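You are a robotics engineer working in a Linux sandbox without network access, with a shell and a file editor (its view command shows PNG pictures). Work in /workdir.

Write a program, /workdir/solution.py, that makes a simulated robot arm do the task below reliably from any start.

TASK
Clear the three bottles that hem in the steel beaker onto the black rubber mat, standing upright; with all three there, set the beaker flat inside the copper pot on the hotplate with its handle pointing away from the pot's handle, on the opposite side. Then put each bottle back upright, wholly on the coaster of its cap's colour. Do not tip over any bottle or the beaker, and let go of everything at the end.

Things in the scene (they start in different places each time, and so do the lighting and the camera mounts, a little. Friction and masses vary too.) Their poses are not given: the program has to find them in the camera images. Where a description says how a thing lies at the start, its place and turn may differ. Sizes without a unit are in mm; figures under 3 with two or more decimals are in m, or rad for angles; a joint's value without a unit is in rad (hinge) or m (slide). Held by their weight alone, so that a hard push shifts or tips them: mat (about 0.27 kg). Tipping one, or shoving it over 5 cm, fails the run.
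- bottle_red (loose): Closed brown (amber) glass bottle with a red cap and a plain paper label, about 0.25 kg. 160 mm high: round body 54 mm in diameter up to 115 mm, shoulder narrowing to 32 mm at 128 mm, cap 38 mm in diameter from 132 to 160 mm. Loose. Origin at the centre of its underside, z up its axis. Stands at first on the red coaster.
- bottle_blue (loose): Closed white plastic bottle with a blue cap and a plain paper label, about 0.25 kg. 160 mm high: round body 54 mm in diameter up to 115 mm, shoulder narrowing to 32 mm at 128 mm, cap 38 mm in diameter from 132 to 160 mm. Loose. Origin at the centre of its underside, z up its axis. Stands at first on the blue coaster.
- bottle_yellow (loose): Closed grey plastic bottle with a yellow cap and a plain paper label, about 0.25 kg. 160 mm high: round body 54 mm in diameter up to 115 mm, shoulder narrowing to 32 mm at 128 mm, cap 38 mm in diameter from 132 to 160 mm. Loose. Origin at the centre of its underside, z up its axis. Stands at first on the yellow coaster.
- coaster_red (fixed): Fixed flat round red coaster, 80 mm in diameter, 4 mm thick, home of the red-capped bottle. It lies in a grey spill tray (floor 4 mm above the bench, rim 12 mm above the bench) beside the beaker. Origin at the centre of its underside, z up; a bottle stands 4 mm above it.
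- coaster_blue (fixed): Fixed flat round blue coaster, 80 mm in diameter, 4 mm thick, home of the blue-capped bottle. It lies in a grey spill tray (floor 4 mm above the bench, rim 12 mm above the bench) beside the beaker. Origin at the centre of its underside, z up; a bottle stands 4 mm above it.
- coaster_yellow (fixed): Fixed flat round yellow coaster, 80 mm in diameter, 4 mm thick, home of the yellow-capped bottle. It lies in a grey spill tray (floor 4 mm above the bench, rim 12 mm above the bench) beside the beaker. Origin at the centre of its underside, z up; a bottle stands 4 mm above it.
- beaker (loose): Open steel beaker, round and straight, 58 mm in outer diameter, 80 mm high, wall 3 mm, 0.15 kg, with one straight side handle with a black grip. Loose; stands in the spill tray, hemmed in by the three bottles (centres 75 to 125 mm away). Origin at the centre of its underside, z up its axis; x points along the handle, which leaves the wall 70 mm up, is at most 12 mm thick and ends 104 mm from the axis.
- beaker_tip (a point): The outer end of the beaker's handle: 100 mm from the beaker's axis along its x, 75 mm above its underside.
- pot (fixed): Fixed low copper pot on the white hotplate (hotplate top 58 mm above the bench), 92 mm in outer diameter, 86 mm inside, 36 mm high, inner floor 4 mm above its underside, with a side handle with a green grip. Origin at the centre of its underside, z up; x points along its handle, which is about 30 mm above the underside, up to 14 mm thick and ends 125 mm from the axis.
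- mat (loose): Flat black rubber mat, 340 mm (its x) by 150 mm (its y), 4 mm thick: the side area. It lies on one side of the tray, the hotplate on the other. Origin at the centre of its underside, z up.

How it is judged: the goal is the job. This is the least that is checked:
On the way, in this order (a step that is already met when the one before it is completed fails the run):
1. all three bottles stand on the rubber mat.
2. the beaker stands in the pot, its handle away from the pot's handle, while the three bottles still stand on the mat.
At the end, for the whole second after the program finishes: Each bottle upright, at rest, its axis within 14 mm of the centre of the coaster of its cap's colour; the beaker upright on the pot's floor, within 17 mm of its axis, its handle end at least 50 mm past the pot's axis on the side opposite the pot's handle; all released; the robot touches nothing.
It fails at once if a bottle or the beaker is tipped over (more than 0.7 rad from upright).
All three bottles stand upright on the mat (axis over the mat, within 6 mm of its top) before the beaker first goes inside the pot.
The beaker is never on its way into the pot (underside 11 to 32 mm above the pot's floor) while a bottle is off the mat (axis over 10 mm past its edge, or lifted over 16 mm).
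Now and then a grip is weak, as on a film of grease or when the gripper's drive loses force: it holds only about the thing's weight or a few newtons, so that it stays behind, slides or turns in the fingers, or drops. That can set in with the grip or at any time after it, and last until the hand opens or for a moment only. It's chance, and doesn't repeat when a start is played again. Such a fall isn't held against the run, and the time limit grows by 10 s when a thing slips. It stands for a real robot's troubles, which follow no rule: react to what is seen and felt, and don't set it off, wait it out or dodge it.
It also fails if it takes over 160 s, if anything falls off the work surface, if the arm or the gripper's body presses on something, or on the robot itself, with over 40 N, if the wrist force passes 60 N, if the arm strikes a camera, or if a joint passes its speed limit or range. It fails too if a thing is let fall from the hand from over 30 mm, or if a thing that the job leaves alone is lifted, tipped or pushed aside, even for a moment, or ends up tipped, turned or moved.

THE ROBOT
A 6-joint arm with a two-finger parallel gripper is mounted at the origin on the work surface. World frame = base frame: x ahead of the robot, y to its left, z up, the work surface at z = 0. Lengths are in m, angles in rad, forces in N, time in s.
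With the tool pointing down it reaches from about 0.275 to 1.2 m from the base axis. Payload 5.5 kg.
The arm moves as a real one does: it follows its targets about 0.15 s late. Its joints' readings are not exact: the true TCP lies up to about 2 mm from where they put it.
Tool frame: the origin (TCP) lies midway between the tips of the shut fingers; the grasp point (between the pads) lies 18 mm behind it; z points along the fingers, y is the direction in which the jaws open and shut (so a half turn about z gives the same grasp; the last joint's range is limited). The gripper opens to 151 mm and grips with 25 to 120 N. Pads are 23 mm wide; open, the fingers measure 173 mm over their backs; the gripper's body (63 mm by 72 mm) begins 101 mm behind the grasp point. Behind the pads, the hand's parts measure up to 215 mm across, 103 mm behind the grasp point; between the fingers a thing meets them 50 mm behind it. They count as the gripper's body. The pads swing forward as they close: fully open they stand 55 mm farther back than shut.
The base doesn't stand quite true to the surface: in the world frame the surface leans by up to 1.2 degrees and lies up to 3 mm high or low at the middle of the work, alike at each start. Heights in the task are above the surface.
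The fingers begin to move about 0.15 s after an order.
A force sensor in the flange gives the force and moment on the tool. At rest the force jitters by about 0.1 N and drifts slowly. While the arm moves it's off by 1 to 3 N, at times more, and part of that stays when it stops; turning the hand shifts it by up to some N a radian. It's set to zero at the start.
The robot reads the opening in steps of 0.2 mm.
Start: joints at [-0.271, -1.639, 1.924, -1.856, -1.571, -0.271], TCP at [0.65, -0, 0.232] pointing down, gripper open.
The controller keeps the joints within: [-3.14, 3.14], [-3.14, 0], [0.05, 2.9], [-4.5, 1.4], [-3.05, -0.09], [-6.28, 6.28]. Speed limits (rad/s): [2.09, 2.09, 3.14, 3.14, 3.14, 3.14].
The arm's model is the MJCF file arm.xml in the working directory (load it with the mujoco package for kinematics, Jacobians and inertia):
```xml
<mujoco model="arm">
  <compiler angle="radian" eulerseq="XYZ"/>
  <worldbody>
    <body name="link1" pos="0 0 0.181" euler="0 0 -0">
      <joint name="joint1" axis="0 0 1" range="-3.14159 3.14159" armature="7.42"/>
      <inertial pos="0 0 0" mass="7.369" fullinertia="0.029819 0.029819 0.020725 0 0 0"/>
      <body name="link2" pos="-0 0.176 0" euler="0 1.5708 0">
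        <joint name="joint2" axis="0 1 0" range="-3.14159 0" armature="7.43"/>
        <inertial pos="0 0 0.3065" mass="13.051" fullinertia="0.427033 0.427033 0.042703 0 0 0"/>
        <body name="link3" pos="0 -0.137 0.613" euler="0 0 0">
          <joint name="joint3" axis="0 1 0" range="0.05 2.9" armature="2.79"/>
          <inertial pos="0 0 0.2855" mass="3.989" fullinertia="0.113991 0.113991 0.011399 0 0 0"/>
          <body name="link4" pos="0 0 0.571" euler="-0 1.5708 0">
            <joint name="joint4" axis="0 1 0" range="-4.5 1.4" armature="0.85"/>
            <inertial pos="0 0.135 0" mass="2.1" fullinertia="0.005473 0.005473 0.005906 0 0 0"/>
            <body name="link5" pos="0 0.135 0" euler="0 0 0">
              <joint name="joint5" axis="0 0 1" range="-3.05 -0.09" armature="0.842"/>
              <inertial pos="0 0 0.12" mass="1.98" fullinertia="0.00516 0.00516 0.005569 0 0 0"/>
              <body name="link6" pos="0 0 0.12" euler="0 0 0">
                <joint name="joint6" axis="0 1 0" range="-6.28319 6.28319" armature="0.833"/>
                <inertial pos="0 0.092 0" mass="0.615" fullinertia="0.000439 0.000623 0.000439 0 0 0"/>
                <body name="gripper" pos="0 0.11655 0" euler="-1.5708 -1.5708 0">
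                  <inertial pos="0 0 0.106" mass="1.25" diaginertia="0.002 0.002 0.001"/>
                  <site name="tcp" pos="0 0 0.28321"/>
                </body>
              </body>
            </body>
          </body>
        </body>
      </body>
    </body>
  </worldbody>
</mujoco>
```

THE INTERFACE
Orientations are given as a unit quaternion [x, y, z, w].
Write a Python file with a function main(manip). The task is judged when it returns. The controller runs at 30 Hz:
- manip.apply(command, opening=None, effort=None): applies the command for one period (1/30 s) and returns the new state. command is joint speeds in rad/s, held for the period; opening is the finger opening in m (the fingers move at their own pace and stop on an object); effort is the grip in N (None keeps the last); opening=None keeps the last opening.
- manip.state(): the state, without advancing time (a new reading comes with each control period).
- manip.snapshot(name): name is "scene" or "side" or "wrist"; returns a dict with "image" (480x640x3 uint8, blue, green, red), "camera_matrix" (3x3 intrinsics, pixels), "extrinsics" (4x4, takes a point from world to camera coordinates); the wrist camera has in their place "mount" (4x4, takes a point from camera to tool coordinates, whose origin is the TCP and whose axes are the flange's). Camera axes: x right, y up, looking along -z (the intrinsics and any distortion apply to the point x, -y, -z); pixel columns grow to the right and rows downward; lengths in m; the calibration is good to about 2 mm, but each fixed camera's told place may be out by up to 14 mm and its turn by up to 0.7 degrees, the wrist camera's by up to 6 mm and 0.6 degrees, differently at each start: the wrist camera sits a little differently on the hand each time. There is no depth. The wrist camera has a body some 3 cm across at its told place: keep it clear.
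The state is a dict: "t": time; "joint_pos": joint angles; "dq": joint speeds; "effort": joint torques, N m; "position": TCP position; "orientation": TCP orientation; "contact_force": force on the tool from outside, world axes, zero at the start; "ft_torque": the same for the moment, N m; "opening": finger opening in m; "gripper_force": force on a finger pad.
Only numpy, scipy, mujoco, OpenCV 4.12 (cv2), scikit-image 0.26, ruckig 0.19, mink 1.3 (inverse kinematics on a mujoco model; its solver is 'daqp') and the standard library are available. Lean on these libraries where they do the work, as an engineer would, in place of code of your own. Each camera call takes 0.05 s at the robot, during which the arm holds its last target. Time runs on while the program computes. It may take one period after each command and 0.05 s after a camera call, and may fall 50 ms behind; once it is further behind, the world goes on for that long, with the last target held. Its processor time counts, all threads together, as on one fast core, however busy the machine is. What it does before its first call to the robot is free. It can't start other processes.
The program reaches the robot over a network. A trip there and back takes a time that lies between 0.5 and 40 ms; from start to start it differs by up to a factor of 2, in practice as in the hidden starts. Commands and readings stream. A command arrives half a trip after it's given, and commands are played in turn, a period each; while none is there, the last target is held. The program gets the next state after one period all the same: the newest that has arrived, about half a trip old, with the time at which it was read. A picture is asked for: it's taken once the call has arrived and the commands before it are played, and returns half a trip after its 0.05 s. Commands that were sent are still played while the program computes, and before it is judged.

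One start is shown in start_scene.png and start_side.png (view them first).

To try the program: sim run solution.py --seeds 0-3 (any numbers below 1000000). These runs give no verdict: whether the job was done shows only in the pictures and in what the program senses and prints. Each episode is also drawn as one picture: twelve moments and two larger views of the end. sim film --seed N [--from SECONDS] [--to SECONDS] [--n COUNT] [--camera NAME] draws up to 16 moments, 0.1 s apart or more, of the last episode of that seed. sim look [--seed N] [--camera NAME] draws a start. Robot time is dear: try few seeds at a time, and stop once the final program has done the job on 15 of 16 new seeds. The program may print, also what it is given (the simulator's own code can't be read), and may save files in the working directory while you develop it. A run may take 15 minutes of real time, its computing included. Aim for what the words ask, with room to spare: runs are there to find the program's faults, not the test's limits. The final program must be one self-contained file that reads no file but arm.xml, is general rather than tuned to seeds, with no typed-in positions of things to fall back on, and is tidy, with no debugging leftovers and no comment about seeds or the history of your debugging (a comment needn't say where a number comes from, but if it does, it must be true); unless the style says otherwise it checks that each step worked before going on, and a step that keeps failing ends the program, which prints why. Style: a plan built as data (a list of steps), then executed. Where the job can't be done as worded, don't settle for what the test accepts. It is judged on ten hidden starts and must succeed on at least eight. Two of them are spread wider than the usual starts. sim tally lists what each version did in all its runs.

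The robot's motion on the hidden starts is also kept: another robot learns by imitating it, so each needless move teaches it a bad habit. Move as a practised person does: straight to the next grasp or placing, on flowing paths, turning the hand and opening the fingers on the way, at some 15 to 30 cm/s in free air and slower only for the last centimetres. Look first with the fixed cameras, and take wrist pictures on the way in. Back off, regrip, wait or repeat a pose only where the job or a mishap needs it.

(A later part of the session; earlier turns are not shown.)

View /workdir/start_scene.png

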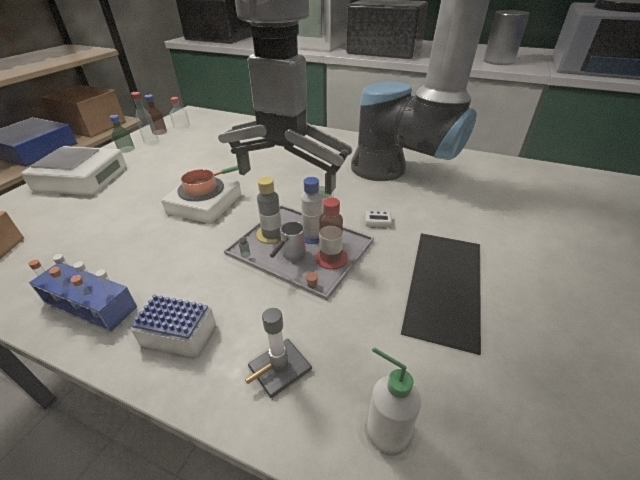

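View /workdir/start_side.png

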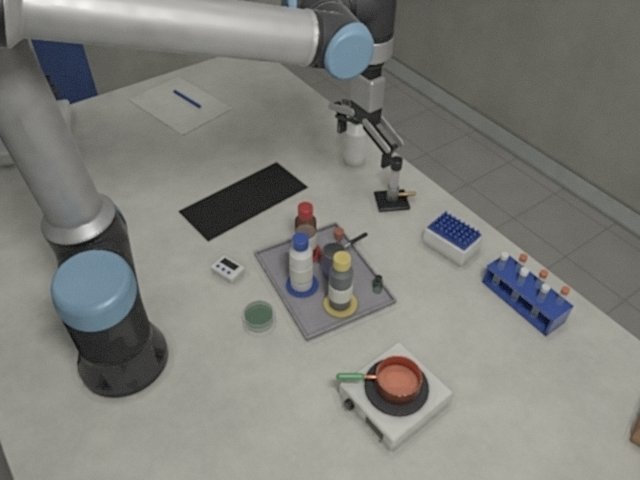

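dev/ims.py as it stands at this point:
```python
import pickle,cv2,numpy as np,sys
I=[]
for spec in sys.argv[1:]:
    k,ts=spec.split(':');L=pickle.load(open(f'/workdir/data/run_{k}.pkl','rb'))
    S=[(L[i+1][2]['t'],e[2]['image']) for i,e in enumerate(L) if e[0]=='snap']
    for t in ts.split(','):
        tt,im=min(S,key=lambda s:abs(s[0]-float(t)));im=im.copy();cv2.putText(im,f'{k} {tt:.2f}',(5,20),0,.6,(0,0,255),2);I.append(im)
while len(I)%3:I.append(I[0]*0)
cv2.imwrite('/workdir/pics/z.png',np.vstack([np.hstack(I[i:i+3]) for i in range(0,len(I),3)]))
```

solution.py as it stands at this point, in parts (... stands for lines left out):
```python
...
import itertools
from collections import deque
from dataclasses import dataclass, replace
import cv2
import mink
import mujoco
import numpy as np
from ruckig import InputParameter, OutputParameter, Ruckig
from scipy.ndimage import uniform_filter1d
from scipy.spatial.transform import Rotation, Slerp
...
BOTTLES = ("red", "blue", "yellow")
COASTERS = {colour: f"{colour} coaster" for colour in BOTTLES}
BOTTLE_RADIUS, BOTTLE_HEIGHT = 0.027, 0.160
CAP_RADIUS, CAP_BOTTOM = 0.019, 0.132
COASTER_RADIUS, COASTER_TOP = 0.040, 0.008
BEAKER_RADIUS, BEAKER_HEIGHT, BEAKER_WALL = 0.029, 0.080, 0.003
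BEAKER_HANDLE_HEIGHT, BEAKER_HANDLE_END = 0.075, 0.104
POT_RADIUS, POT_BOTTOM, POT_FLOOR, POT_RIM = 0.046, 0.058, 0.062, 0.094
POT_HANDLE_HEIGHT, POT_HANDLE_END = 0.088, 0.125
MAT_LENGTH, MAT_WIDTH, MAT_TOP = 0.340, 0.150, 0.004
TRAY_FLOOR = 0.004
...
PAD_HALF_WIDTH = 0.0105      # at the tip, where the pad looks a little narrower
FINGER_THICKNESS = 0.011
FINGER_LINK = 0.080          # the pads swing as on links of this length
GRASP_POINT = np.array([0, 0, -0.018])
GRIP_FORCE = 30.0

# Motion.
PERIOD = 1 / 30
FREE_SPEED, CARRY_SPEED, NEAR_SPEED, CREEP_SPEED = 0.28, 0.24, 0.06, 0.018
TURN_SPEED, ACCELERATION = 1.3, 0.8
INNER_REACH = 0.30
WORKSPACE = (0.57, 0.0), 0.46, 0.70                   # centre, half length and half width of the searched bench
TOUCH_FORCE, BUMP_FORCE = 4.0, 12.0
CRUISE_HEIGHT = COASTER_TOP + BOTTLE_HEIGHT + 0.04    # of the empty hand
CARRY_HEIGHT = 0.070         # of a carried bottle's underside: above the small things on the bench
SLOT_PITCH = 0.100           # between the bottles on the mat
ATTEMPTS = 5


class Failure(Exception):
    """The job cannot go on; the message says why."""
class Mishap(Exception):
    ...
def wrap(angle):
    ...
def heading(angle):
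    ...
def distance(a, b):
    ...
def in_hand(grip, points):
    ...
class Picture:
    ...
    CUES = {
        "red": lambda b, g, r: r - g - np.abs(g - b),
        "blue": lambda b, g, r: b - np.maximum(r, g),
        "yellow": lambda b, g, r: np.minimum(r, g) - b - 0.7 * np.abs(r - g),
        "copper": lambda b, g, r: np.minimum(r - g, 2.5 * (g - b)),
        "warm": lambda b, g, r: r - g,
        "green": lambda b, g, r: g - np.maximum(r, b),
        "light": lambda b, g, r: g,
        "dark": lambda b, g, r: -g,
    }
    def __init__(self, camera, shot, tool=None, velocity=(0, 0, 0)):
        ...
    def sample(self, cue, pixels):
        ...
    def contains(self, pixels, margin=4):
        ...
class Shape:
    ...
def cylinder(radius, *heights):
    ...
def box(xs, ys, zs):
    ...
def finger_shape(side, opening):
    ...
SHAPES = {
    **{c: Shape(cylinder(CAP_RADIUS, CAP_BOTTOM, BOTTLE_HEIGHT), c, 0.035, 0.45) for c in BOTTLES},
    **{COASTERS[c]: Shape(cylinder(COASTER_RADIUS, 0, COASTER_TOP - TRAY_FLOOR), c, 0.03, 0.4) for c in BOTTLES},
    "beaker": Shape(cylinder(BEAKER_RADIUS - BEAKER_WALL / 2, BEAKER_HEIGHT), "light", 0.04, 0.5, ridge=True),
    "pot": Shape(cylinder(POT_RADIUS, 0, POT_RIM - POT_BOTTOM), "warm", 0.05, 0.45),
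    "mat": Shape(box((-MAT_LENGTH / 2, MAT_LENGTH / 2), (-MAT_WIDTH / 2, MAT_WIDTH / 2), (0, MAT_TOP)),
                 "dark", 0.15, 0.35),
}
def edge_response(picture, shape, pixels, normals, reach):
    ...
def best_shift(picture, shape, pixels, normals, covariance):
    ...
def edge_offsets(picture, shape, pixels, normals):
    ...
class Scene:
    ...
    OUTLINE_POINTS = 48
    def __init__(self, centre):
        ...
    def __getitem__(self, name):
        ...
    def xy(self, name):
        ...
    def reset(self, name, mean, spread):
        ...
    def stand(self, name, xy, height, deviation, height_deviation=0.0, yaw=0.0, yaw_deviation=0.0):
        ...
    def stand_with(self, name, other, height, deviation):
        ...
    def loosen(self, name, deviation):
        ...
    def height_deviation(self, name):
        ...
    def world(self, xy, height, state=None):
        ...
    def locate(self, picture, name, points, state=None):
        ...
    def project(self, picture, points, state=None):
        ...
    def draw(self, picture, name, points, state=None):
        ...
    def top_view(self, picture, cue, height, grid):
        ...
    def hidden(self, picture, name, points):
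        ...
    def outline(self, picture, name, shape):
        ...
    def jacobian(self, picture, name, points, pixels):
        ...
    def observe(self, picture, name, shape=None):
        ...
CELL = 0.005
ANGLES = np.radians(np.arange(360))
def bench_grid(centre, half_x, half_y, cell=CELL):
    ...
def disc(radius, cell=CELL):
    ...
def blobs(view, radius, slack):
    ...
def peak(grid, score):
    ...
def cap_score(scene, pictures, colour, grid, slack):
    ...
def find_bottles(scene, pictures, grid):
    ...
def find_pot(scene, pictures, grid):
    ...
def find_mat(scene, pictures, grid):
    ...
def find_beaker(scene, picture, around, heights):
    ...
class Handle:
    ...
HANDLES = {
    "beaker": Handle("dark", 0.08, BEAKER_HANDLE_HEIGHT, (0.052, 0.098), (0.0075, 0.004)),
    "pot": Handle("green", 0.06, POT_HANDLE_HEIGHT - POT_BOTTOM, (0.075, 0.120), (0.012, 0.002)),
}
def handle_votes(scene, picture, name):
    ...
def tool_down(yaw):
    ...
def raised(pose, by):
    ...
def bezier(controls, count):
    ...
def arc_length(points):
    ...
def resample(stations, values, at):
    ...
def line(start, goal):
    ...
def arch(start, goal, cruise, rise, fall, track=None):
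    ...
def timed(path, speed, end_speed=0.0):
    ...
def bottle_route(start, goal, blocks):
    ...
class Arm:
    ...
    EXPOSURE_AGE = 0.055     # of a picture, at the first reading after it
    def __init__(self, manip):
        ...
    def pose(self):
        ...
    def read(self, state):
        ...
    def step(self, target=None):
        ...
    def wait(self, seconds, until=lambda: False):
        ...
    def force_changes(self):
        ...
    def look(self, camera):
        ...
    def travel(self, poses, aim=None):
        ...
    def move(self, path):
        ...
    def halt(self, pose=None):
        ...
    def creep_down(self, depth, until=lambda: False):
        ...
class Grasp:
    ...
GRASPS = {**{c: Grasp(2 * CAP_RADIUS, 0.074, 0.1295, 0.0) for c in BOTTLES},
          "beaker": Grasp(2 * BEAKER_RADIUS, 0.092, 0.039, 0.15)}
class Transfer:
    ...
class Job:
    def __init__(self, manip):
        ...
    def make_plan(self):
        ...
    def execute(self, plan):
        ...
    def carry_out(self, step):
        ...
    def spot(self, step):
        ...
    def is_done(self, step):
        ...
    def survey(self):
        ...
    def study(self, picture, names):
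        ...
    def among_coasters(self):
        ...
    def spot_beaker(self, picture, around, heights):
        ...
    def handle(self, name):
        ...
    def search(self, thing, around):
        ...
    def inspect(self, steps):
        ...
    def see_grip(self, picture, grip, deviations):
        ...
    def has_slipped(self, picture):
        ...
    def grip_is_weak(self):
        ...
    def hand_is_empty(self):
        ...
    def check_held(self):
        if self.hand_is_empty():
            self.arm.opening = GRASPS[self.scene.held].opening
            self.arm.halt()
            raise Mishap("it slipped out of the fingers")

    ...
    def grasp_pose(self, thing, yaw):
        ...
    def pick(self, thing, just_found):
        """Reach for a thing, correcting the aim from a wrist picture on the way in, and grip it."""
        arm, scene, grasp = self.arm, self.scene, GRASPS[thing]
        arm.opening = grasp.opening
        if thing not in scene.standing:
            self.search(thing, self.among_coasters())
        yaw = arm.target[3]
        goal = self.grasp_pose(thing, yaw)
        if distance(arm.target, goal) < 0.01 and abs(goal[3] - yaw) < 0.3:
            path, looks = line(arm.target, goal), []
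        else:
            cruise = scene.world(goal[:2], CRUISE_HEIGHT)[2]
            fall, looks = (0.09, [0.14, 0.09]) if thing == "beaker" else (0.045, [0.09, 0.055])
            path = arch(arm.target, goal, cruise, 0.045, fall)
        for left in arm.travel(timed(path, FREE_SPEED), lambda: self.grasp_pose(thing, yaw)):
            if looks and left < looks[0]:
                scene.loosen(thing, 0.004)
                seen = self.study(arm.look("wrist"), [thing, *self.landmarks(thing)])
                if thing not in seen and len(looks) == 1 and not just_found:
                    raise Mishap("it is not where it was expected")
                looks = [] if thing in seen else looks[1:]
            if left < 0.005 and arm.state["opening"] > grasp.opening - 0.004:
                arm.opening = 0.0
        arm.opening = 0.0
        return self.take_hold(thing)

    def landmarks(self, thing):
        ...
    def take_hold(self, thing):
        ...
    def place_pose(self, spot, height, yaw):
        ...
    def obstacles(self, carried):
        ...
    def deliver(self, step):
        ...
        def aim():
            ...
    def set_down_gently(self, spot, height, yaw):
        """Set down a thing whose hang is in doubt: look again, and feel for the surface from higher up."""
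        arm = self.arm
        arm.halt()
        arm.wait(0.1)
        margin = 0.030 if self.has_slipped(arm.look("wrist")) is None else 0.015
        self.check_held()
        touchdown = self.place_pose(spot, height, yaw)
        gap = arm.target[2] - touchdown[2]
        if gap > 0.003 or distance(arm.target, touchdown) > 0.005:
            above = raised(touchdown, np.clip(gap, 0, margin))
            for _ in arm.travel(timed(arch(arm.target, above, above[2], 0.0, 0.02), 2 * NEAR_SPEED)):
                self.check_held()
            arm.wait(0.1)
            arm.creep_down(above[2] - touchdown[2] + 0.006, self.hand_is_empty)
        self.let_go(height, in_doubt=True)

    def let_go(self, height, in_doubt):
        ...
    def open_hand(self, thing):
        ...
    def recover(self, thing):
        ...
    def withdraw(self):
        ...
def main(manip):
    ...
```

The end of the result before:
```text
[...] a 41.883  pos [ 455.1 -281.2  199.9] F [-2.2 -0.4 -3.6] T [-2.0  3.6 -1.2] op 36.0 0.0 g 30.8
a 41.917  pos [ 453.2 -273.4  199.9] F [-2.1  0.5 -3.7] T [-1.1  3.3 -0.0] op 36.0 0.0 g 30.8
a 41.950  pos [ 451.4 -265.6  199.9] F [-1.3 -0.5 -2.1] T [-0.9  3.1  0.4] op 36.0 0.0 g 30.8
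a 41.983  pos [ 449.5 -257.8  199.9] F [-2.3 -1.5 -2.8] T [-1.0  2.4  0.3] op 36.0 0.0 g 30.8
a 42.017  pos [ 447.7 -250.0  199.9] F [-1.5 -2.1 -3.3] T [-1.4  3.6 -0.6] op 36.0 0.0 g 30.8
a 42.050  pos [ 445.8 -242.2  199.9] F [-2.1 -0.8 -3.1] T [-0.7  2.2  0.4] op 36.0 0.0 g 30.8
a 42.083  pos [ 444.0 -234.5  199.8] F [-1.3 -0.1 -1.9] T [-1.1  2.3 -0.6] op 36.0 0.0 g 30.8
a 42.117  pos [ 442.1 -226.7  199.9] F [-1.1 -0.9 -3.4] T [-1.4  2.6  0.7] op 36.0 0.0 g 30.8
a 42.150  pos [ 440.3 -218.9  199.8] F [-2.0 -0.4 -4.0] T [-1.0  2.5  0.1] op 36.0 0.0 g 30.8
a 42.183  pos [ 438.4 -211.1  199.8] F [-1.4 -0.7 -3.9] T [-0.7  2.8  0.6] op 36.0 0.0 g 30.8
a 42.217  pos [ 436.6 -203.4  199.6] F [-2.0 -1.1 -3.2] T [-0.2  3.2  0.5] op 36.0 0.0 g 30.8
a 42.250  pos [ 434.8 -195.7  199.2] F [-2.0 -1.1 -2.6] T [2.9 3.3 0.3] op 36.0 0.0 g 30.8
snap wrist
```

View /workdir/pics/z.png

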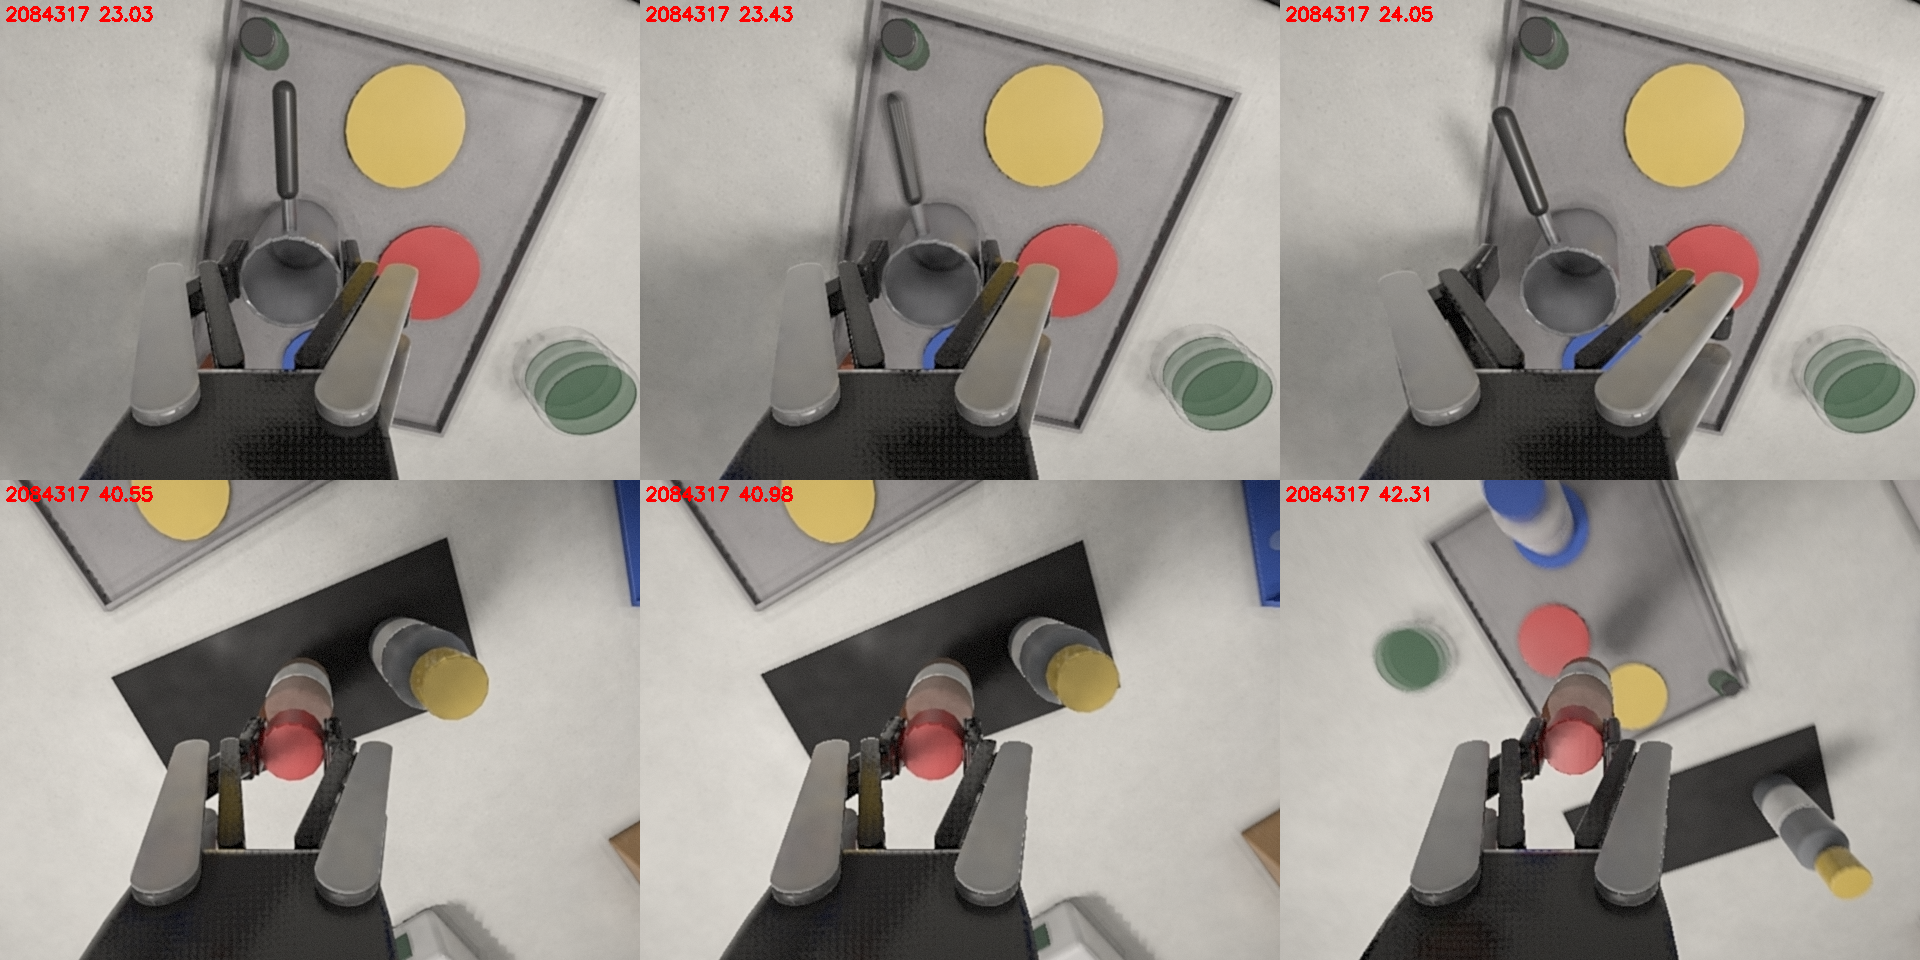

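```bash
cd /workdir; python - <<'E'
s=open('solution.py').read()
def rep(a,b):
    global s
    assert s.count(a)==1,(s.count(a),a)
    s=s.replace(a,b)
a=s.index("        arm.halt()\n        arm.wait(0.1)");b=s.index("        self.let_go(height, in_doubt=True)")
s=s[:a]+'''
        def is_down():
            touchdown = self.place_pose(spot, height, yaw)
            return arm.target[2] < touchdown[2] + 0.003 and distance(arm.target, touchdown) < 0.005

        arm.halt()
        if not is_down():
            arm.wait(0.1)
            margin = 0.030 if self.has_slipped(arm.look("wrist")) is None else 0.015
            self.check_held()
            if not is_down():
                touchdown = self.place_pose(spot, height, yaw)
                above = raised(touchdown, np.clip(arm.target[2] - touchdown[2], 0, margin))
                for _ in arm.travel(timed(arch(arm.target, above, above[2], 0.0, 0.02), 2 * NEAR_SPEED)):
                    self.check_held()
                arm.wait(0.1)
                arm.creep_down(above[2] - touchdown[2] + 0.006, self.hand_is_empty)
'''+s[b:]
rep("if distance(arm.target, goal) < 0.01 and abs(goal[3] - yaw) < 0.3:","if distance(arm.target, goal) < 0.02 and abs(goal[3] - yaw) < 1.0 and arm.target[2] < goal[2] + 0.04:")
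rep('''            if left < 0.005 and arm.state["opening"] > grasp.opening - 0.004:
                arm.opening = 0.0
''','''            if left < 0.005 and abs(arm.target[3] - self.grasp_pose(thing, yaw)[3]) < 0.05:
                arm.opening = 0.0    # the fingers start late, so they close as the hand arrives
''')
open('solution.py','w').write(s)
E
sed -n '/^# -* the job/,$p' solution.py; awk 'length>120{print FILENAME": "NR}' solution.py; cat solution.py dev/rec.py > dev/run.py; sim run dev/run.py --seeds 200-203
```

```text
# ------------------------------------------------------------------------ the job

@dataclass(frozen=True)
class Grasp:
    """How a kind of thing is taken."""
    width: float
    opening: float           # of the fingers on the way in and out
    height: float            # of the TCP above the thing's underside
    swing: float             # how far it may be seen to turn in the fingers


GRASPS = {**{c: Grasp(2 * CAP_RADIUS, 0.074, 0.1295, 0.0) for c in BOTTLES},
          "beaker": Grasp(2 * BEAKER_RADIUS, 0.092, 0.039, 0.15)}


@dataclass(frozen=True)
class Transfer:
    """One step of the plan: stand a thing on a support."""
    thing: str
    support: str
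    height: float            # of the support's surface
    tolerance: float         # how far from the spot the thing may end up
    offset: float = 0.0      # of the spot along the support's x axis


class Job:
    def __init__(self, manip):
        self.arm = Arm(manip)
        self.scene = Scene(self.arm.state["position"])
        self.votes = {name: np.zeros(len(ANGLES)) for name in HANDLES}
        self.grip = None         # on the held thing, as it was taken
        self.grip_seen = None    # the same, as the wrist camera then saw it
        self.slip = None         # how the grip has changed since

    # -------------------------------------------------------------------- the plan

    def make_plan(self):
        """The bottle nearest the mat goes first, to its far end; the last one out is the first back."""
        *centre, _, yaw = self.scene["mat"]
        outward = np.sign(heading(yaw) @ centre)
        order = sorted(BOTTLES, key=lambda colour: distance(self.scene.xy(colour), centre))
        return [*(Transfer(colour, "mat", MAT_TOP, 0.030, outward * SLOT_PITCH * slot)
                  for colour, slot in zip(order, (1, 0, -1))),
                Transfer("beaker", "pot", POT_FLOOR, 0.015),
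                *(Transfer(colour, COASTERS[colour], COASTER_TOP, 0.008) for colour in reversed(order))]

    def execute(self, plan):
        for step in plan:
            self.carry_out(step)
        homes = [step for step in plan if step.support in COASTERS.values()]
        for _ in range(ATTEMPTS):
            self.withdraw()
            undone = self.inspect(homes)
            if not undone:
                return
            for step in undone:
                print(f"{step.thing}: not on the {step.support} at the last look")
                self.search(step.thing, self.scene.xy(step.thing))
                if not self.is_done(step):
                    self.carry_out(step)
        raise Failure("the bottles do not stay on their coasters")

    def carry_out(self, step):
        just_found = False
        for _ in range(ATTEMPTS):
            try:
                trouble = self.pick(step.thing, just_found) or self.deliver(step)
                just_found = False
                if trouble:
                    print(f"{step.thing}: {trouble}")
            except Mishap as mishap:
                print(f"{step.thing}: {mishap}")
                self.recover(step.thing)
                just_found = True
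            if self.is_done(step):
                print(f"{step.thing}: stands on the {step.support}")
                return
        raise Failure(f"{step.thing} is not on the {step.support} after {ATTEMPTS} attempts")

    def spot(self, step):
        *centre, _, yaw = self.scene[step.support]
        return centre + step.offset * heading(yaw)

    def is_done(self, step):
        *place, height, _ = self.scene[step.thing]
        if step.thing == "beaker" and abs(wrap(self.handle("beaker") - self.handle("pot") - np.pi)) > 0.3:
            return False
        return distance(place, self.spot(step)) < step.tolerance and abs(height - step.height) < 0.006

    # -------------------------------------------------------------------- seeing

    def survey(self):
        """Find everything with the fixed cameras, then tie them to the hand with the wrist camera."""
        scene = self.scene
        *fixed, wrist = (self.arm.look(camera) for camera in ("side", "scene", "wrist"))
        grid = bench_grid(*WORKSPACE)
        for colour, xy in find_bottles(scene, fixed, grid).items():
            scene.stand(colour, xy, COASTER_TOP, 0.015)
            scene.stand_with(COASTERS[colour], colour, TRAY_FLOOR, 0.003)
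        scene.stand("pot", find_pot(scene, fixed, grid), POT_BOTTOM, 0.015)
        xy, yaw = find_mat(scene, fixed, grid)
        scene.stand("mat", xy, 0.0, 0.015, yaw=yaw, yaw_deviation=0.04)
        seen = {name for name in ("mat", "pot", *BOTTLES, *COASTERS.values())
                for picture in fixed if self.study(picture, [name])}
        for side in (-1, 1):
            scene.observe(wrist, "hand", finger_shape(side, self.arm.state["opening"]))
        seen |= self.study(wrist, [*COASTERS.values(), *BOTTLES, "mat", "pot", "beaker"])
        missing = {"mat", "pot", *BOTTLES} - seen
        if missing:
            raise Failure(f"not to be seen: {', '.join(sorted(missing))}")
        if self.votes["pot"].max() < 0.3:
            raise Failure("the pot's handle is not to be seen")

    def study(self, picture, names):
        """Update the named things from a picture, and return those that were seen."""
        scene = self.scene
        seen = {name for name in names if name in scene.standing and scene.observe(picture, name)}
        for name in seen & set(HANDLES):
            self.votes[name] += handle_votes(scene, picture, name)
        if "beaker" in names and "beaker" not in scene.standing:
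            self.spot_beaker(picture, self.among_coasters(), [TRAY_FLOOR])
        return seen

    def among_coasters(self):
        return np.mean([self.scene.xy(name) for name in COASTERS.values()], axis=0)

    def spot_beaker(self, picture, around, heights):
        """Enter the beaker in the scene if this wrist picture clearly shows it near a place."""
        scene = self.scene
        scene.stand("beaker", *find_beaker(scene, picture, around, heights), 0.004, 0.004 if len(heights) > 1 else 0.0)
        if not scene.observe(picture, "beaker", replace(SHAPES["beaker"], share=0.7)):
            scene.standing.remove("beaker")
            return False
        self.votes["beaker"] = handle_votes(scene, picture, "beaker")
        return True

    def handle(self, name):
        return wrap(ANGLES[np.argmax(self.votes[name])])

    def search(self, thing, around):
        """Stand back above a place and find a thing that should be standing near it."""
        arm, scene = self.arm, self.scene
        for back in (0.04, 0.10, -0.02):
            yaw = arm.target[3]
            view = np.append(scene.world(around - back * heading(yaw), CRUISE_HEIGHT + 0.03), yaw)
            view[:2] *= max(1, INNER_REACH / np.linalg.norm(view[:2]))
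            arm.move(arch(arm.target, view, view[2], 0.03, 0.03))
            arm.wait(0.3)
            if thing == "beaker":
                if self.spot_beaker(arm.look("wrist"), around, [TRAY_FLOOR, POT_FLOOR]):
                    return
                continue
            pictures = [arm.look(camera) for camera in ("wrist", "scene", "side")]
            grid = bench_grid(around, 0.2, 0.2)
            scene.stand(thing, peak(grid, cap_score(scene, pictures, thing, grid, CELL)), MAT_TOP, 0.008, 0.005)
            if sum(scene.observe(picture, thing) for picture in pictures) >= 2:
                return
        raise Failure(f"{thing} is nowhere to be seen standing upright")

    def inspect(self, steps):
        """Those of the steps whose result the cameras do not confirm."""
        things = [step.thing for step in steps]
        for thing in things:
            self.scene.loosen(thing, 0.006)
        seen = set().union(*(self.study(self.arm.look(camera), things) for camera in ("wrist", "scene", "side")))
        return [step for step in steps if step.thing not in seen or not self.is_done(step)]

    def see_grip(self, picture, grip, deviations):
        """The grip on the held thing as a wrist picture shows it, or None."""
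        thing = self.scene.held
        self.scene.reset("grip", grip, deviations)
        found = self.scene.observe(picture, thing, replace(SHAPES[thing], share=0.8 * SHAPES[thing].share))
        return self.scene["grip"] if found else None

    def has_slipped(self, picture):
        """Whether the held thing has slid or turned since it was taken; None if it cannot be seen."""
        swing = GRASPS[self.scene.held].swing
        grip = self.see_grip(picture, self.grip_seen + self.slip, [0.0003, 0.0003, 0.010, swing])
        if grip is None:
            return None
        change = grip - self.grip_seen
        slipped = bool(abs(change[2]) > 0.004 or abs(change[3]) > 0.09)
        self.slip = change * slipped
        return slipped

    # -------------------------------------------------------------------- feeling

    def grip_is_weak(self):
        return self.arm.state["gripper_force"] < 0.8 * GRIP_FORCE

    def hand_is_empty(self):
        return self.arm.state["opening"] < GRASPS[self.scene.held].width - 0.007

    def check_held(self):
        if self.hand_is_empty():
            self.arm.opening = GRASPS[self.scene.held].opening
            self.arm.halt()
            raise Mishap("it slipped out of the fingers")

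    # -------------------------------------------------------------------- handling
    # pick and deliver return None, or what went wrong if the thing is left standing in a known place.

    def grasp_pose(self, thing, yaw):
        *place, height, _ = self.scene[thing]
        grasp_point = self.scene.world(np.array(place), height + GRASPS[thing].height - GRASP_POINT[2])
        return np.append(grasp_point + GRASP_POINT, self.handle(thing) if thing == "beaker" else yaw)

    def pick(self, thing, just_found):
        """Reach for a thing, correcting the aim from a wrist picture on the way in, and grip it."""
        arm, scene, grasp = self.arm, self.scene, GRASPS[thing]
        arm.opening = grasp.opening
        if thing not in scene.standing:
            self.search(thing, self.among_coasters())
        yaw = arm.target[3]
        goal = self.grasp_pose(thing, yaw)
        if distance(arm.target, goal) < 0.02 and abs(goal[3] - yaw) < 1.0 and arm.target[2] < goal[2] + 0.04:
            path, looks = line(arm.target, goal), []
        else:
            cruise = scene.world(goal[:2], CRUISE_HEIGHT)[2]
            fall, looks = (0.09, [0.14, 0.09]) if thing == "beaker" else (0.045, [0.09, 0.055])
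            path = arch(arm.target, goal, cruise, 0.045, fall)
        for left in arm.travel(timed(path, FREE_SPEED), lambda: self.grasp_pose(thing, yaw)):
            if looks and left < looks[0]:
                scene.loosen(thing, 0.004)
                seen = self.study(arm.look("wrist"), [thing, *self.landmarks(thing)])
                if thing not in seen and len(looks) == 1 and not just_found:
                    raise Mishap("it is not where it was expected")
                looks = [] if thing in seen else looks[1:]
            if left < 0.005 and abs(arm.target[3] - self.grasp_pose(thing, yaw)[3]) < 0.05:
                arm.opening = 0.0    # the fingers start late, so they close as the hand arrives
        arm.opening = 0.0
        return self.take_hold(thing)

    def landmarks(self, thing):
        """What else is worth measuring in a picture taken near a thing."""
        scene = self.scene
        in_tray = "beaker" not in scene.standing or scene["beaker"][2] < POT_BOTTOM / 2
        return [*COASTERS.values(), "mat", "pot"] + (["beaker"] if in_tray and thing != "beaker" else [])

    def take_hold(self, thing):
        """Wait for the closing fingers to grip, and note how the thing sits between them."""
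        arm, scene, grasp = self.arm, self.scene, GRASPS[thing]
        arm.wait(1.0, lambda: arm.state["opening"] < grasp.width + 0.002 or not self.grip_is_weak())
        arm.wait(0.2, lambda: not self.grip_is_weak())
        if abs(arm.state["opening"] - grasp.width) > 0.006:
            raise Mishap("the fingers did not close on it")
        if self.grip_is_weak():
            self.open_hand(thing)
            return "the grip is weak, taking it anew"
        *place, height, _ = scene[thing]
        axis = scene.world(np.array(place), height + np.array([0, grasp.height - GRASP_POINT[2]]))
        pose = arm.pose()
        origin, middle = (axis - pose[:3]) @ tool_down(pose[3])
        self.grip = np.array([middle[0], 0, origin[2], (origin[0] - middle[0]) / (origin[2] - middle[2])])
        self.slip = np.zeros(4)
        scene.standing.discard(thing)
        scene.held = thing
        picture = arm.look("wrist")
        seen = self.see_grip(picture, self.grip, [0.003, 0.0004, 0.0, 0.3 * grasp.swing])
        self.grip_seen = self.grip if seen is None else seen
        self.study(picture, self.landmarks(thing))
        return None

    def place_pose(self, spot, height, yaw):
        """The pose at which the held thing, as it now hangs, touches down on a spot."""
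        grip = self.grip + self.slip
        underside = tool_down(yaw) @ in_hand(grip, np.zeros(3))
        low_edge = BEAKER_RADIUS * abs(np.sin(self.slip[3]))
        return np.append(self.scene.world(spot, height + low_edge) - underside, yaw)

    def obstacles(self, carried):
        """Upright cylinders (x, y, radius, height) that stand for the things in a bottle's way."""
        scene = self.scene
        blocks = [[*scene.xy(c), BOTTLE_RADIUS, scene[c][2] + BOTTLE_HEIGHT] for c in BOTTLES if c != carried]
        blocks.append([*scene.xy("pot"), POT_HANDLE_END, POT_RIM])
        if "beaker" in scene.standing:
            place, top = scene.xy("beaker"), scene["beaker"][2] + BEAKER_HEIGHT
            blocks.append([*place, BEAKER_RADIUS, top])
            blocks += [[*(place + reach * heading(self.handle("beaker"))), 0.007, top]
                       for reach in np.linspace(0.04, BEAKER_HANDLE_END - 0.005, 5)]
        return np.array(blocks)

    def deliver(self, step):
        """Carry the held thing to its spot and set it down. If it slips at the lift, put it back."""
        arm, scene, thing = self.arm, self.scene, step.thing
        start, source = arm.target, scene[thing]
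        yaw = wrap(self.handle("pot") + np.pi) if step.support == "pot" else start[3]
        margin = 0.005 + 3 * scene.height_deviation(thing)

        def aim():
            return raised(self.place_pose(self.spot(step), step.height, yaw), margin)

        if thing == "beaker":
            track, height, rise = None, POT_RIM + 0.028, 0.07
        else:
            track, height = bottle_route(start[:2], aim()[:2], self.obstacles(thing))
            height, rise = height if "beaker" in scene.standing else max(height, BEAKER_HEIGHT + 0.025), 0.035
        cruise = max(scene.world(pose[:2], height)[2] for pose in (start, aim())) + self.grip[2]
        poses = timed(arch(start, aim(), cruise, rise, 0.035, track), CARRY_SPEED, CREEP_SPEED)
        looks = [arc_length(poses[:, :3])[-1] - 0.04, *([0.18] if thing == "beaker" else []), 0.06]
        slipping = unseen = False
        for left in arm.travel(poses, aim):
            if looks and left < looks[0]:
                looks.pop(0)
                picture = arm.look("wrist")
                slipped = self.has_slipped(picture)
                slipping, unseen = slipping or slipped, slipped is None
                self.study(picture, [step.support])
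            self.check_held()
            slipping = slipping or self.grip_is_weak()
            if slipping and looks and distance(arm.target, start) < 0.03:
                self.set_down_gently(source[:2], source[2], start[3])
                return "it slipped at the lift and was put back"
            if (slipping or unseen) and not looks:
                self.set_down_gently(self.spot(step), step.height, yaw)
                return "the grip was in doubt, so it was set down gently"
        touched = arm.creep_down(2 * margin + 0.002, self.hand_is_empty)
        self.let_go(step.height, in_doubt=not touched)
        return None

    def set_down_gently(self, spot, height, yaw):
        """Set down a thing whose hang is in doubt: look again, and feel for the surface from higher up."""
        arm = self.arm

        def is_down():
            touchdown = self.place_pose(spot, height, yaw)
            return arm.target[2] < touchdown[2] + 0.003 and distance(arm.target, touchdown) < 0.005

        arm.halt()
        if not is_down():
            arm.wait(0.1)
            margin = 0.030 if self.has_slipped(arm.look("wrist")) is None else 0.015
            self.check_held()
            if not is_down():
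                touchdown = self.place_pose(spot, height, yaw)
                above = raised(touchdown, np.clip(arm.target[2] - touchdown[2], 0, margin))
                for _ in arm.travel(timed(arch(arm.target, above, above[2], 0.0, 0.02), 2 * NEAR_SPEED)):
                    self.check_held()
                arm.wait(0.1)
                arm.creep_down(above[2] - touchdown[2] + 0.006, self.hand_is_empty)
        self.let_go(height, in_doubt=True)

    def let_go(self, height, in_doubt):
        """Release the thing on a surface of this height, and see where it stands."""
        arm, scene, thing = self.arm, self.scene, self.scene.held
        self.check_held()
        pose = arm.pose()
        place = pose[:2] + (tool_down(pose[3]) @ in_hand(self.grip + self.slip, np.zeros(3)))[:2]
        self.open_hand(thing)
        arm.wait(0.3 if in_doubt else 0.0)
        scene.held = None
        scene.stand(thing, place, height, 0.006 if in_doubt else 0.003)
        if thing == "beaker":
            self.votes[thing][:] = 0
        if not self.study(arm.look("wrist"), [thing]):
            raise Mishap("it is not to be seen where it was set down")

    def open_hand(self, thing):
        arm, grasp = self.arm, GRASPS[thing]
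        arm.opening = grasp.opening
        if not arm.wait(1.5, lambda: arm.state["opening"] > grasp.width + 0.012):
            raise Failure("the fingers do not open")

    def recover(self, thing):
        """After a mishap: get the hand empty and clear, and find the thing again."""
        arm, scene = self.arm, self.scene
        around = arm.pose()[:2] if scene.held else scene.xy(thing)
        if scene.held and arm.opening == 0:
            arm.wait(0.3)
            arm.creep_down(0.15, self.hand_is_empty)
        scene.held = None
        scene.standing.discard(thing)
        self.open_hand(thing)
        self.search(thing, around)

    def withdraw(self):
        arm = self.arm
        clear = self.scene.world(arm.target[:2], CRUISE_HEIGHT)[2]
        if arm.target[2] < clear:
            arm.move(line(arm.target, raised(arm.target, clear - arm.target[2])))


def main(manip):
    job = Job(manip)
    try:
        job.survey()
        job.execute(job.make_plan())
    except (Failure, Mishap) as reason:
        print(f"Stopped: {reason}.")
    else:
        print("Done.")
seed 200: ran (46.33 s, 0.33 s of it while the program computed)
  peaks (forces smoothed over 0.04 s; joint_speed as a share of its limit): {'wrist_N': 20.22, 'joint_speed': 0.3}
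  printed:
    14.7 red: it slipped at the lift and was put back
    beaker-pot as seen True [ 1.  -1.4]
    45.0 Done.
    LOG 2092674 touch [ 4.9  3.9  4.  61.6  7.7  8.4  8.3] err [  0.5   0.6 406.    0.8   0.5   0.8   1.    0.2   1.1   1.9   0.7] bench [ -2.  -12.3   3.9] hd 0
seed 201: ran (53.06 s, 0.4 s of it while the program computed)
  peaks (forces smoothed over 0.04 s; joint_speed as a share of its limit): {'wrist_N': 18.05, 'joint_speed': 0.34}
  printed:
    beaker-pot as seen True [2.3 1.5]
    51.6 Done.
    LOG 1775598 touch [ 6.3  4.6  4.5 62.2  7.8  7.9  7.9] err [1.9 1.2 1.1 1.1 0.4 0.5 0.8 2.1 1.2 1. ] bench [ -5.5 -14.7  -2.1] hd 0
seed 202: ran (51.24 s, 0.33 s of it while the program computed)
  peaks (forces smoothed over 0.04 s; joint_speed as a share of its limit): {'wrist_N': 18.67, 'joint_speed': 0.31}
  printed:
    beaker-pot as seen True [ 5.8 -3.3]
    49.0 red: the grip was in doubt, so it was set down gently
    49.9 Done.
    LOG 1895170 touch [ 7.9  5.8  5.5 61.4  6.1  6.6  5.8] err [1.7 0.6 0.4 0.1 1.6 1.3 0.7 1.7 1.  0.6] bench [ -6.2 -15.1   0.4] hd 0
seed 203: ran (48.38 s, 0.33 s of it while the program computed)
  peaks (forces smoothed over 0.04 s; joint_speed as a share of its limit): {'wrist_N': 21.75, 'joint_speed': 0.35}
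  printed:
    beaker-pot as seen True [ 1.8 -1.1]
    47.0 Done.
    LOG 2404996 touch [ 5.2  5.7  6.3 60.1  7.4  8.   7.9] err [2.2 1.1 1.6 1.  1.1 0.8 1.2 1.  0.8 0.9] bench [ -4.6 -15.2  -2.2] hd 1
seed 200 drawn, picture: /workdir/pics/film_84_200.png
seed 201 drawn, picture: /workdir/pics/film_84_201.png
seed 202 drawn, picture: /workdir/pics/film_84_202.png
seed 203 drawn, picture: /workdir/pics/film_84_203.png
4 run
```

```bash
cd /workdir; grep -v "^0.1.*coaster" data/run_1895170.txt | grep -v "PRINT\|route" | cut -c1-160 | head -75; python dev/ims.py 1895170:0.17,$(grep "DONE? beaker" data/run_1895170.txt | cut -d' ' -f1),$(grep "grip beaker" data/run_1895170.txt | tail -2|head -1| cut -d' ' -f1)
```

View /workdir/pics/z.png

View /workdir/pics/film_84_202.png

```text
0.17 study side missed [] v 0.00  ('mat', array([497.3, 445.9,   0. ])) 
0.17 study scene missed [] v 0.00  ('mat', array([493.3, 427.1,   0. ])) 
0.17 study side missed [] v 0.00  ('pot', array([ 513.7, -390.7,   58. ])) 
0.17 study scene missed [] v 0.00  ('pot', array([ 510.6, -390. ,   58. ])) 
0.17 study side missed [] v 0.00  ('red', array([576.5,  83.8,   8. ])) 
0.17 study scene missed [] v 0.00  ('red', array([577.4,  85.7,   8. ])) 
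0.17 study side missed [] v 0.00  ('blue', array([528. , -11.9,   8. ])) 
0.17 study scene missed [] v 0.00  ('blue', array([528. , -11.8,   8. ])) 
0.17 study side missed [] v 0.00  ('yellow', array([ 588.7, -103.3,    8. ])) 
0.17 study scene missed [] v 0.00  ('yellow', array([ 588.9, -102.5,    8. ])) 
1.08 study wrist missed ['pot'] v 0.23 dt -4 ('red', array([571.7,  74.7,   8. ])) hb 0
2.05 grip red [ 0.1 -0.1  0.   0. ]
2.05 study wrist missed ['pot'] v 0.00  ('red coaster', array([571.1,  75.5,   4. ])) hb -1
2.05 HOLD ('red',) None op 36.5 g 30 [ -0.3   0.  130.1 -17.8]
2.48 grip red [ 0.  -0.2  0.2  0. ]
2.48 study wrist missed [] v 0.14 dt -2 ('mat', array([485.1, 417.7,   0. ])) 
3.97 grip red [ 0.  -0.1  0.2  0. ]
3.97 study wrist missed [] v 0.23 dt -7 ('mat', array([484.6, 417.1,   0. ])) 
4.70 touch True height 7.9
5.03 study wrist missed [] v 0.00  ('red', array([583.3, 417. ,   4. ])) 
5.03 DONE? red mat True [-1.4 -1.1]
6.98 study wrist missed ['pot'] v 0.28 dt -5 ('blue', array([522.3, -24.5,   8. ])) hb -1
7.97 grip blue [ 0.3 -0.1  0.   0. ]
7.97 study wrist missed ['mat', 'pot'] v 0.01  ('red coaster', array([571.4,  75.1,   4. ])) hb -1
7.97 HOLD ('blue',) None op 36.5 g 30 [ -0.3   0.  130.  -14. ]
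8.40 grip blue [ 0.3 -0.1  0.4  0. ]
8.40 study wrist missed ['mat'] v 0.14  
10.32 grip blue [ 0.3 -0.1 -0.4  0. ]
10.32 study wrist missed [] v 0.23 dt -11 ('mat', array([485.5, 417.9,   0. ])) 
11.16 touch True height 5.8
11.48 study wrist missed [] v 0.00  ('blue', array([485. , 417.6,   4. ])) 
11.48 DONE? blue mat True [-0.5 -0.3]
13.78 study wrist missed ['mat', 'pot'] v 0.28 dt 2 ('yellow', array([ 583.2, -114.4,    8. ])) hb -1
14.78 grip yellow [-0.2 -0.1  0.   0. ]
14.78 study wrist missed ['mat', 'pot'] v 0.01  ('red coaster', array([571.5,  75.9,   4. ])) hb -1
14.78 HOLD ('yellow',) None op 36.5 g 30 [ -0.2   0.  130.2 -14.9]
15.21 grip yellow [-0.2 -0.1  0.2  0. ]
15.21 study wrist missed ['mat'] v 0.15  
17.67 grip yellow [-0.2 -0.2  0.8  0. ]
17.67 study wrist missed [] v 0.23 dt -9 ('mat', array([485.5, 418.2,   0. ])) 
18.53 touch True height 5.5
18.87 study wrist missed [] v 0.00  ('yellow', array([385.3, 417.3,   4. ])) 
18.87 DONE? yellow mat True [-0.3 -0.2]
21.06 study wrist missed ['pot'] v 0.27 dt -5 ('beaker', array([605.6, -16.2,   4. ])) hb -1
22.12 grip beaker [-0.2 -0.1  0.   6.7]
22.12 study wrist missed ['blue coaster', 'mat', 'pot'] v 0.01  ('red coaster', array([571.5,  75.9,   4. ])) 
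22.12 HOLD ('beaker',) None op 58.1 g 32 [ -0.2   0.   39.8 -14.1]
22.54 grip beaker [-0.2 -0.2  0.2  8. ]
22.54 study wrist missed ['pot'] v 0.15  
23.87 grip beaker [-0.1 -0.1  0.3 21.3]
23.87 study wrist missed [] v 0.24 dt -7 ('pot', array([ 507.5, -398.6,   58. ])) 
24.43 grip beaker [-0.1 -0.2  0.6 19.2]
24.43 study wrist missed ['pot'] v 0.24  
25.39 touch True height 61.4
25.72 study wrist missed [] v 0.00  ('beaker', array([ 507.2, -398.7,   62. ])) hb 18
25.72 DONE? beaker pot True [-0.  -0.1]
29.18 study wrist missed ['yellow coaster', 'pot'] v 0.27 dt -2 ('yellow', array([385. , 419.4,   4. ])) 
30.18 grip yellow [-0.2 -0.1  0.   0. ]
30.18 study wrist missed ['red coaster', 'blue coaster', 'yellow coaster', 'pot'] v 0.01  
30.18 HOLD ('yellow',) None op 36.7 g 30 [ -0.3   0.  130.1 -15. ]
30.61 grip yellow [-0.3 -0.2  0.6  0. ]
30.61 study wrist missed ['yellow coaster'] v 0.15  
33.03 grip yellow [-0.3 -0.2  0.5  0. ]
33.03 study wrist missed [] v 0.24 dt -5 ('yellow coaster', array([ 581.5, -114.3,    4. ])) 
34.10 touch True height 6.1
34.43 study wrist missed [] v 0.00  ('yellow', array([ 582.2, -115.6,    8. ])) 
34.43 DONE? yellow yellow coaster True [ 0.7 -1.4]
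36.76 study wrist missed ['yellow coaster', 'pot'] v 0.28 dt -8 ('blue', array([485.5, 419.4,   4. ])) 
37.73 grip blue [-0.2  0.   0.   0. ]
37.73 study wrist missed ['red coaster', 'blue coaster', 'yellow coaster', 'pot'] v 0.00  
37.73 HOLD ('blue',) None op 36.5 g 30 [ -0.3   0.  130.1 -14.9]
38.15 grip blue [-0.2  0.   0.1  0. ]
38.15 study wrist missed ['blue coaster'] v 0.15  
40.04 grip blue [-0.2 -0.1  1.2  0. ]
40.04 study wrist missed [] v 0.24 dt -3 ('blue coaster', array([519.2, -23.9,   4. ]))
```

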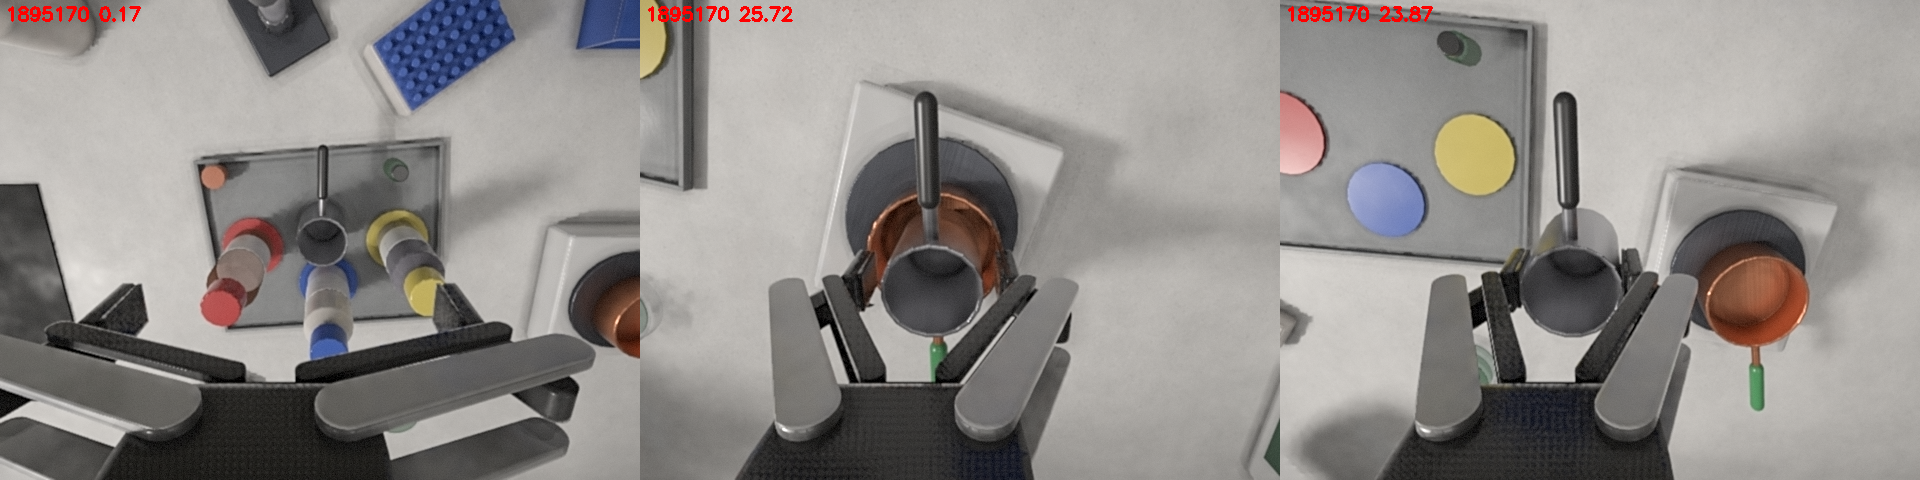

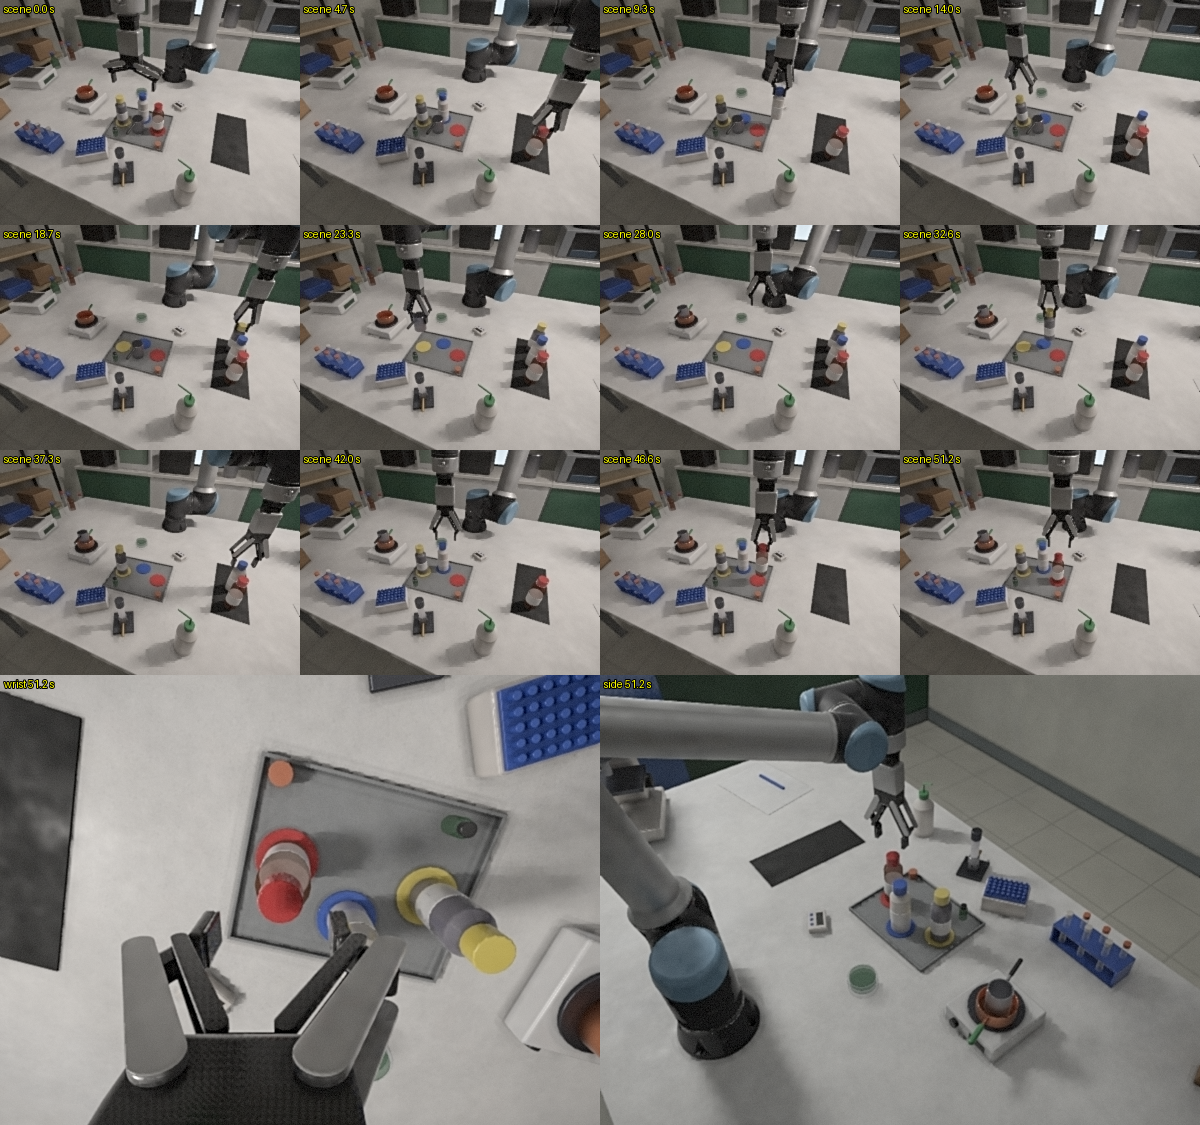

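```bash
cd /workdir; python - <<'E'
s=open('solution.py').read()
def rep(a,b):
    global s
    assert s.count(a)==1,(s.count(a),a)
    s=s.replace(a,b)
rep("margin = 0.005 + 3 * scene.height_deviation(thing)","margin = CREEP_MARGIN + 2 * scene.height_deviation(thing)")
rep("arm.creep_down(2 * margin + 0.002,","arm.creep_down(2 * margin,")
rep("TOUCH_FORCE, BUMP_FORCE = 4.0, 12.0\n","TOUCH_FORCE, BUMP_FORCE = 4.0, 12.0\nCREEP_MARGIN = 0.007         # above the expected touchdown, the hand starts to feel its way\n")
rep('''            height, rise = height if "beaker" in scene.standing else max(height, BEAKER_HEIGHT + 0.025), 0.035
''','''            rise = 0.035
            if "beaker" not in scene.standing:    # not located yet, so pass above it wherever it is
                height = max(height, BEAKER_HEIGHT + 0.025)
''')
rep('''        looks = [arc_length(poses[:, :3])''','''        # Distances left at which to look: after the lift, on nearing the pot, and before the descent.
        looks = [arc_length(poses[:, :3])''')
rep('''            path, looks = line(arm.target, goal), []
''','''            path, looks = line(arm.target, goal), []    # still between the fingers: regrip in place
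''')
rep("# how far it may be seen to turn in the fingers","# expected turn in a weak grip; 0 where the camera cannot tell it")
open('solution.py','w').write(s)
E
cat > dev/faults.py <<'E'
_F={'n':0}
_d0=Job.deliver
def _deliver(j,step):
    if step.thing=='beaker': _F['n']+=1
    _F['now']=step.thing=='beaker' and _F['n']<=2
    try:
        r=_d0(j,step)
        if step.thing=='beaker' and _F['n']==2: raise Mishap('injected: lost in pot')
        return r
    finally: _F['now']=False
Job.deliver=_deliver
_h0=Job.handle
Job.handle=lambda j,n:_h0(j,n)+(.5 if n=='pot' and _F.get('now') else 0)
E
cat solution.py dev/rec.py dev/faults.py > dev/runf.py; sim run dev/runf.py --seeds 118
```

```text
seed 118: ran (61.69 s, 0.33 s of it while the program computed)
  peaks (forces smoothed over 0.04 s; joint_speed as a share of its limit): {'wrist_N': 22.39, 'joint_speed': 0.4}
  printed:
    17.7 yellow: it slipped at the lift and was put back
    beaker-pot as seen True [ 1.1 -2.1]
    31.8 beaker: injected: lost in pot
    35.7 beaker: it slipped at the lift and was put back
    60.3 Done.
    LOG 2411586 touch [ 5.9  4.9  6.4  5.1 61.  61.2 60.5  7.9  7.5  7.5] err [  0.9   0.5 465.8   2.2   0.6   1.3   2.8   1.3   2.1   0.8   1.9   1.7   0.6   1.8] bench [ -4.9 -15.6  -2.6] hd 1
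seed 118 drawn, picture: /workdir/pics/film_85_118.png
1 run
```

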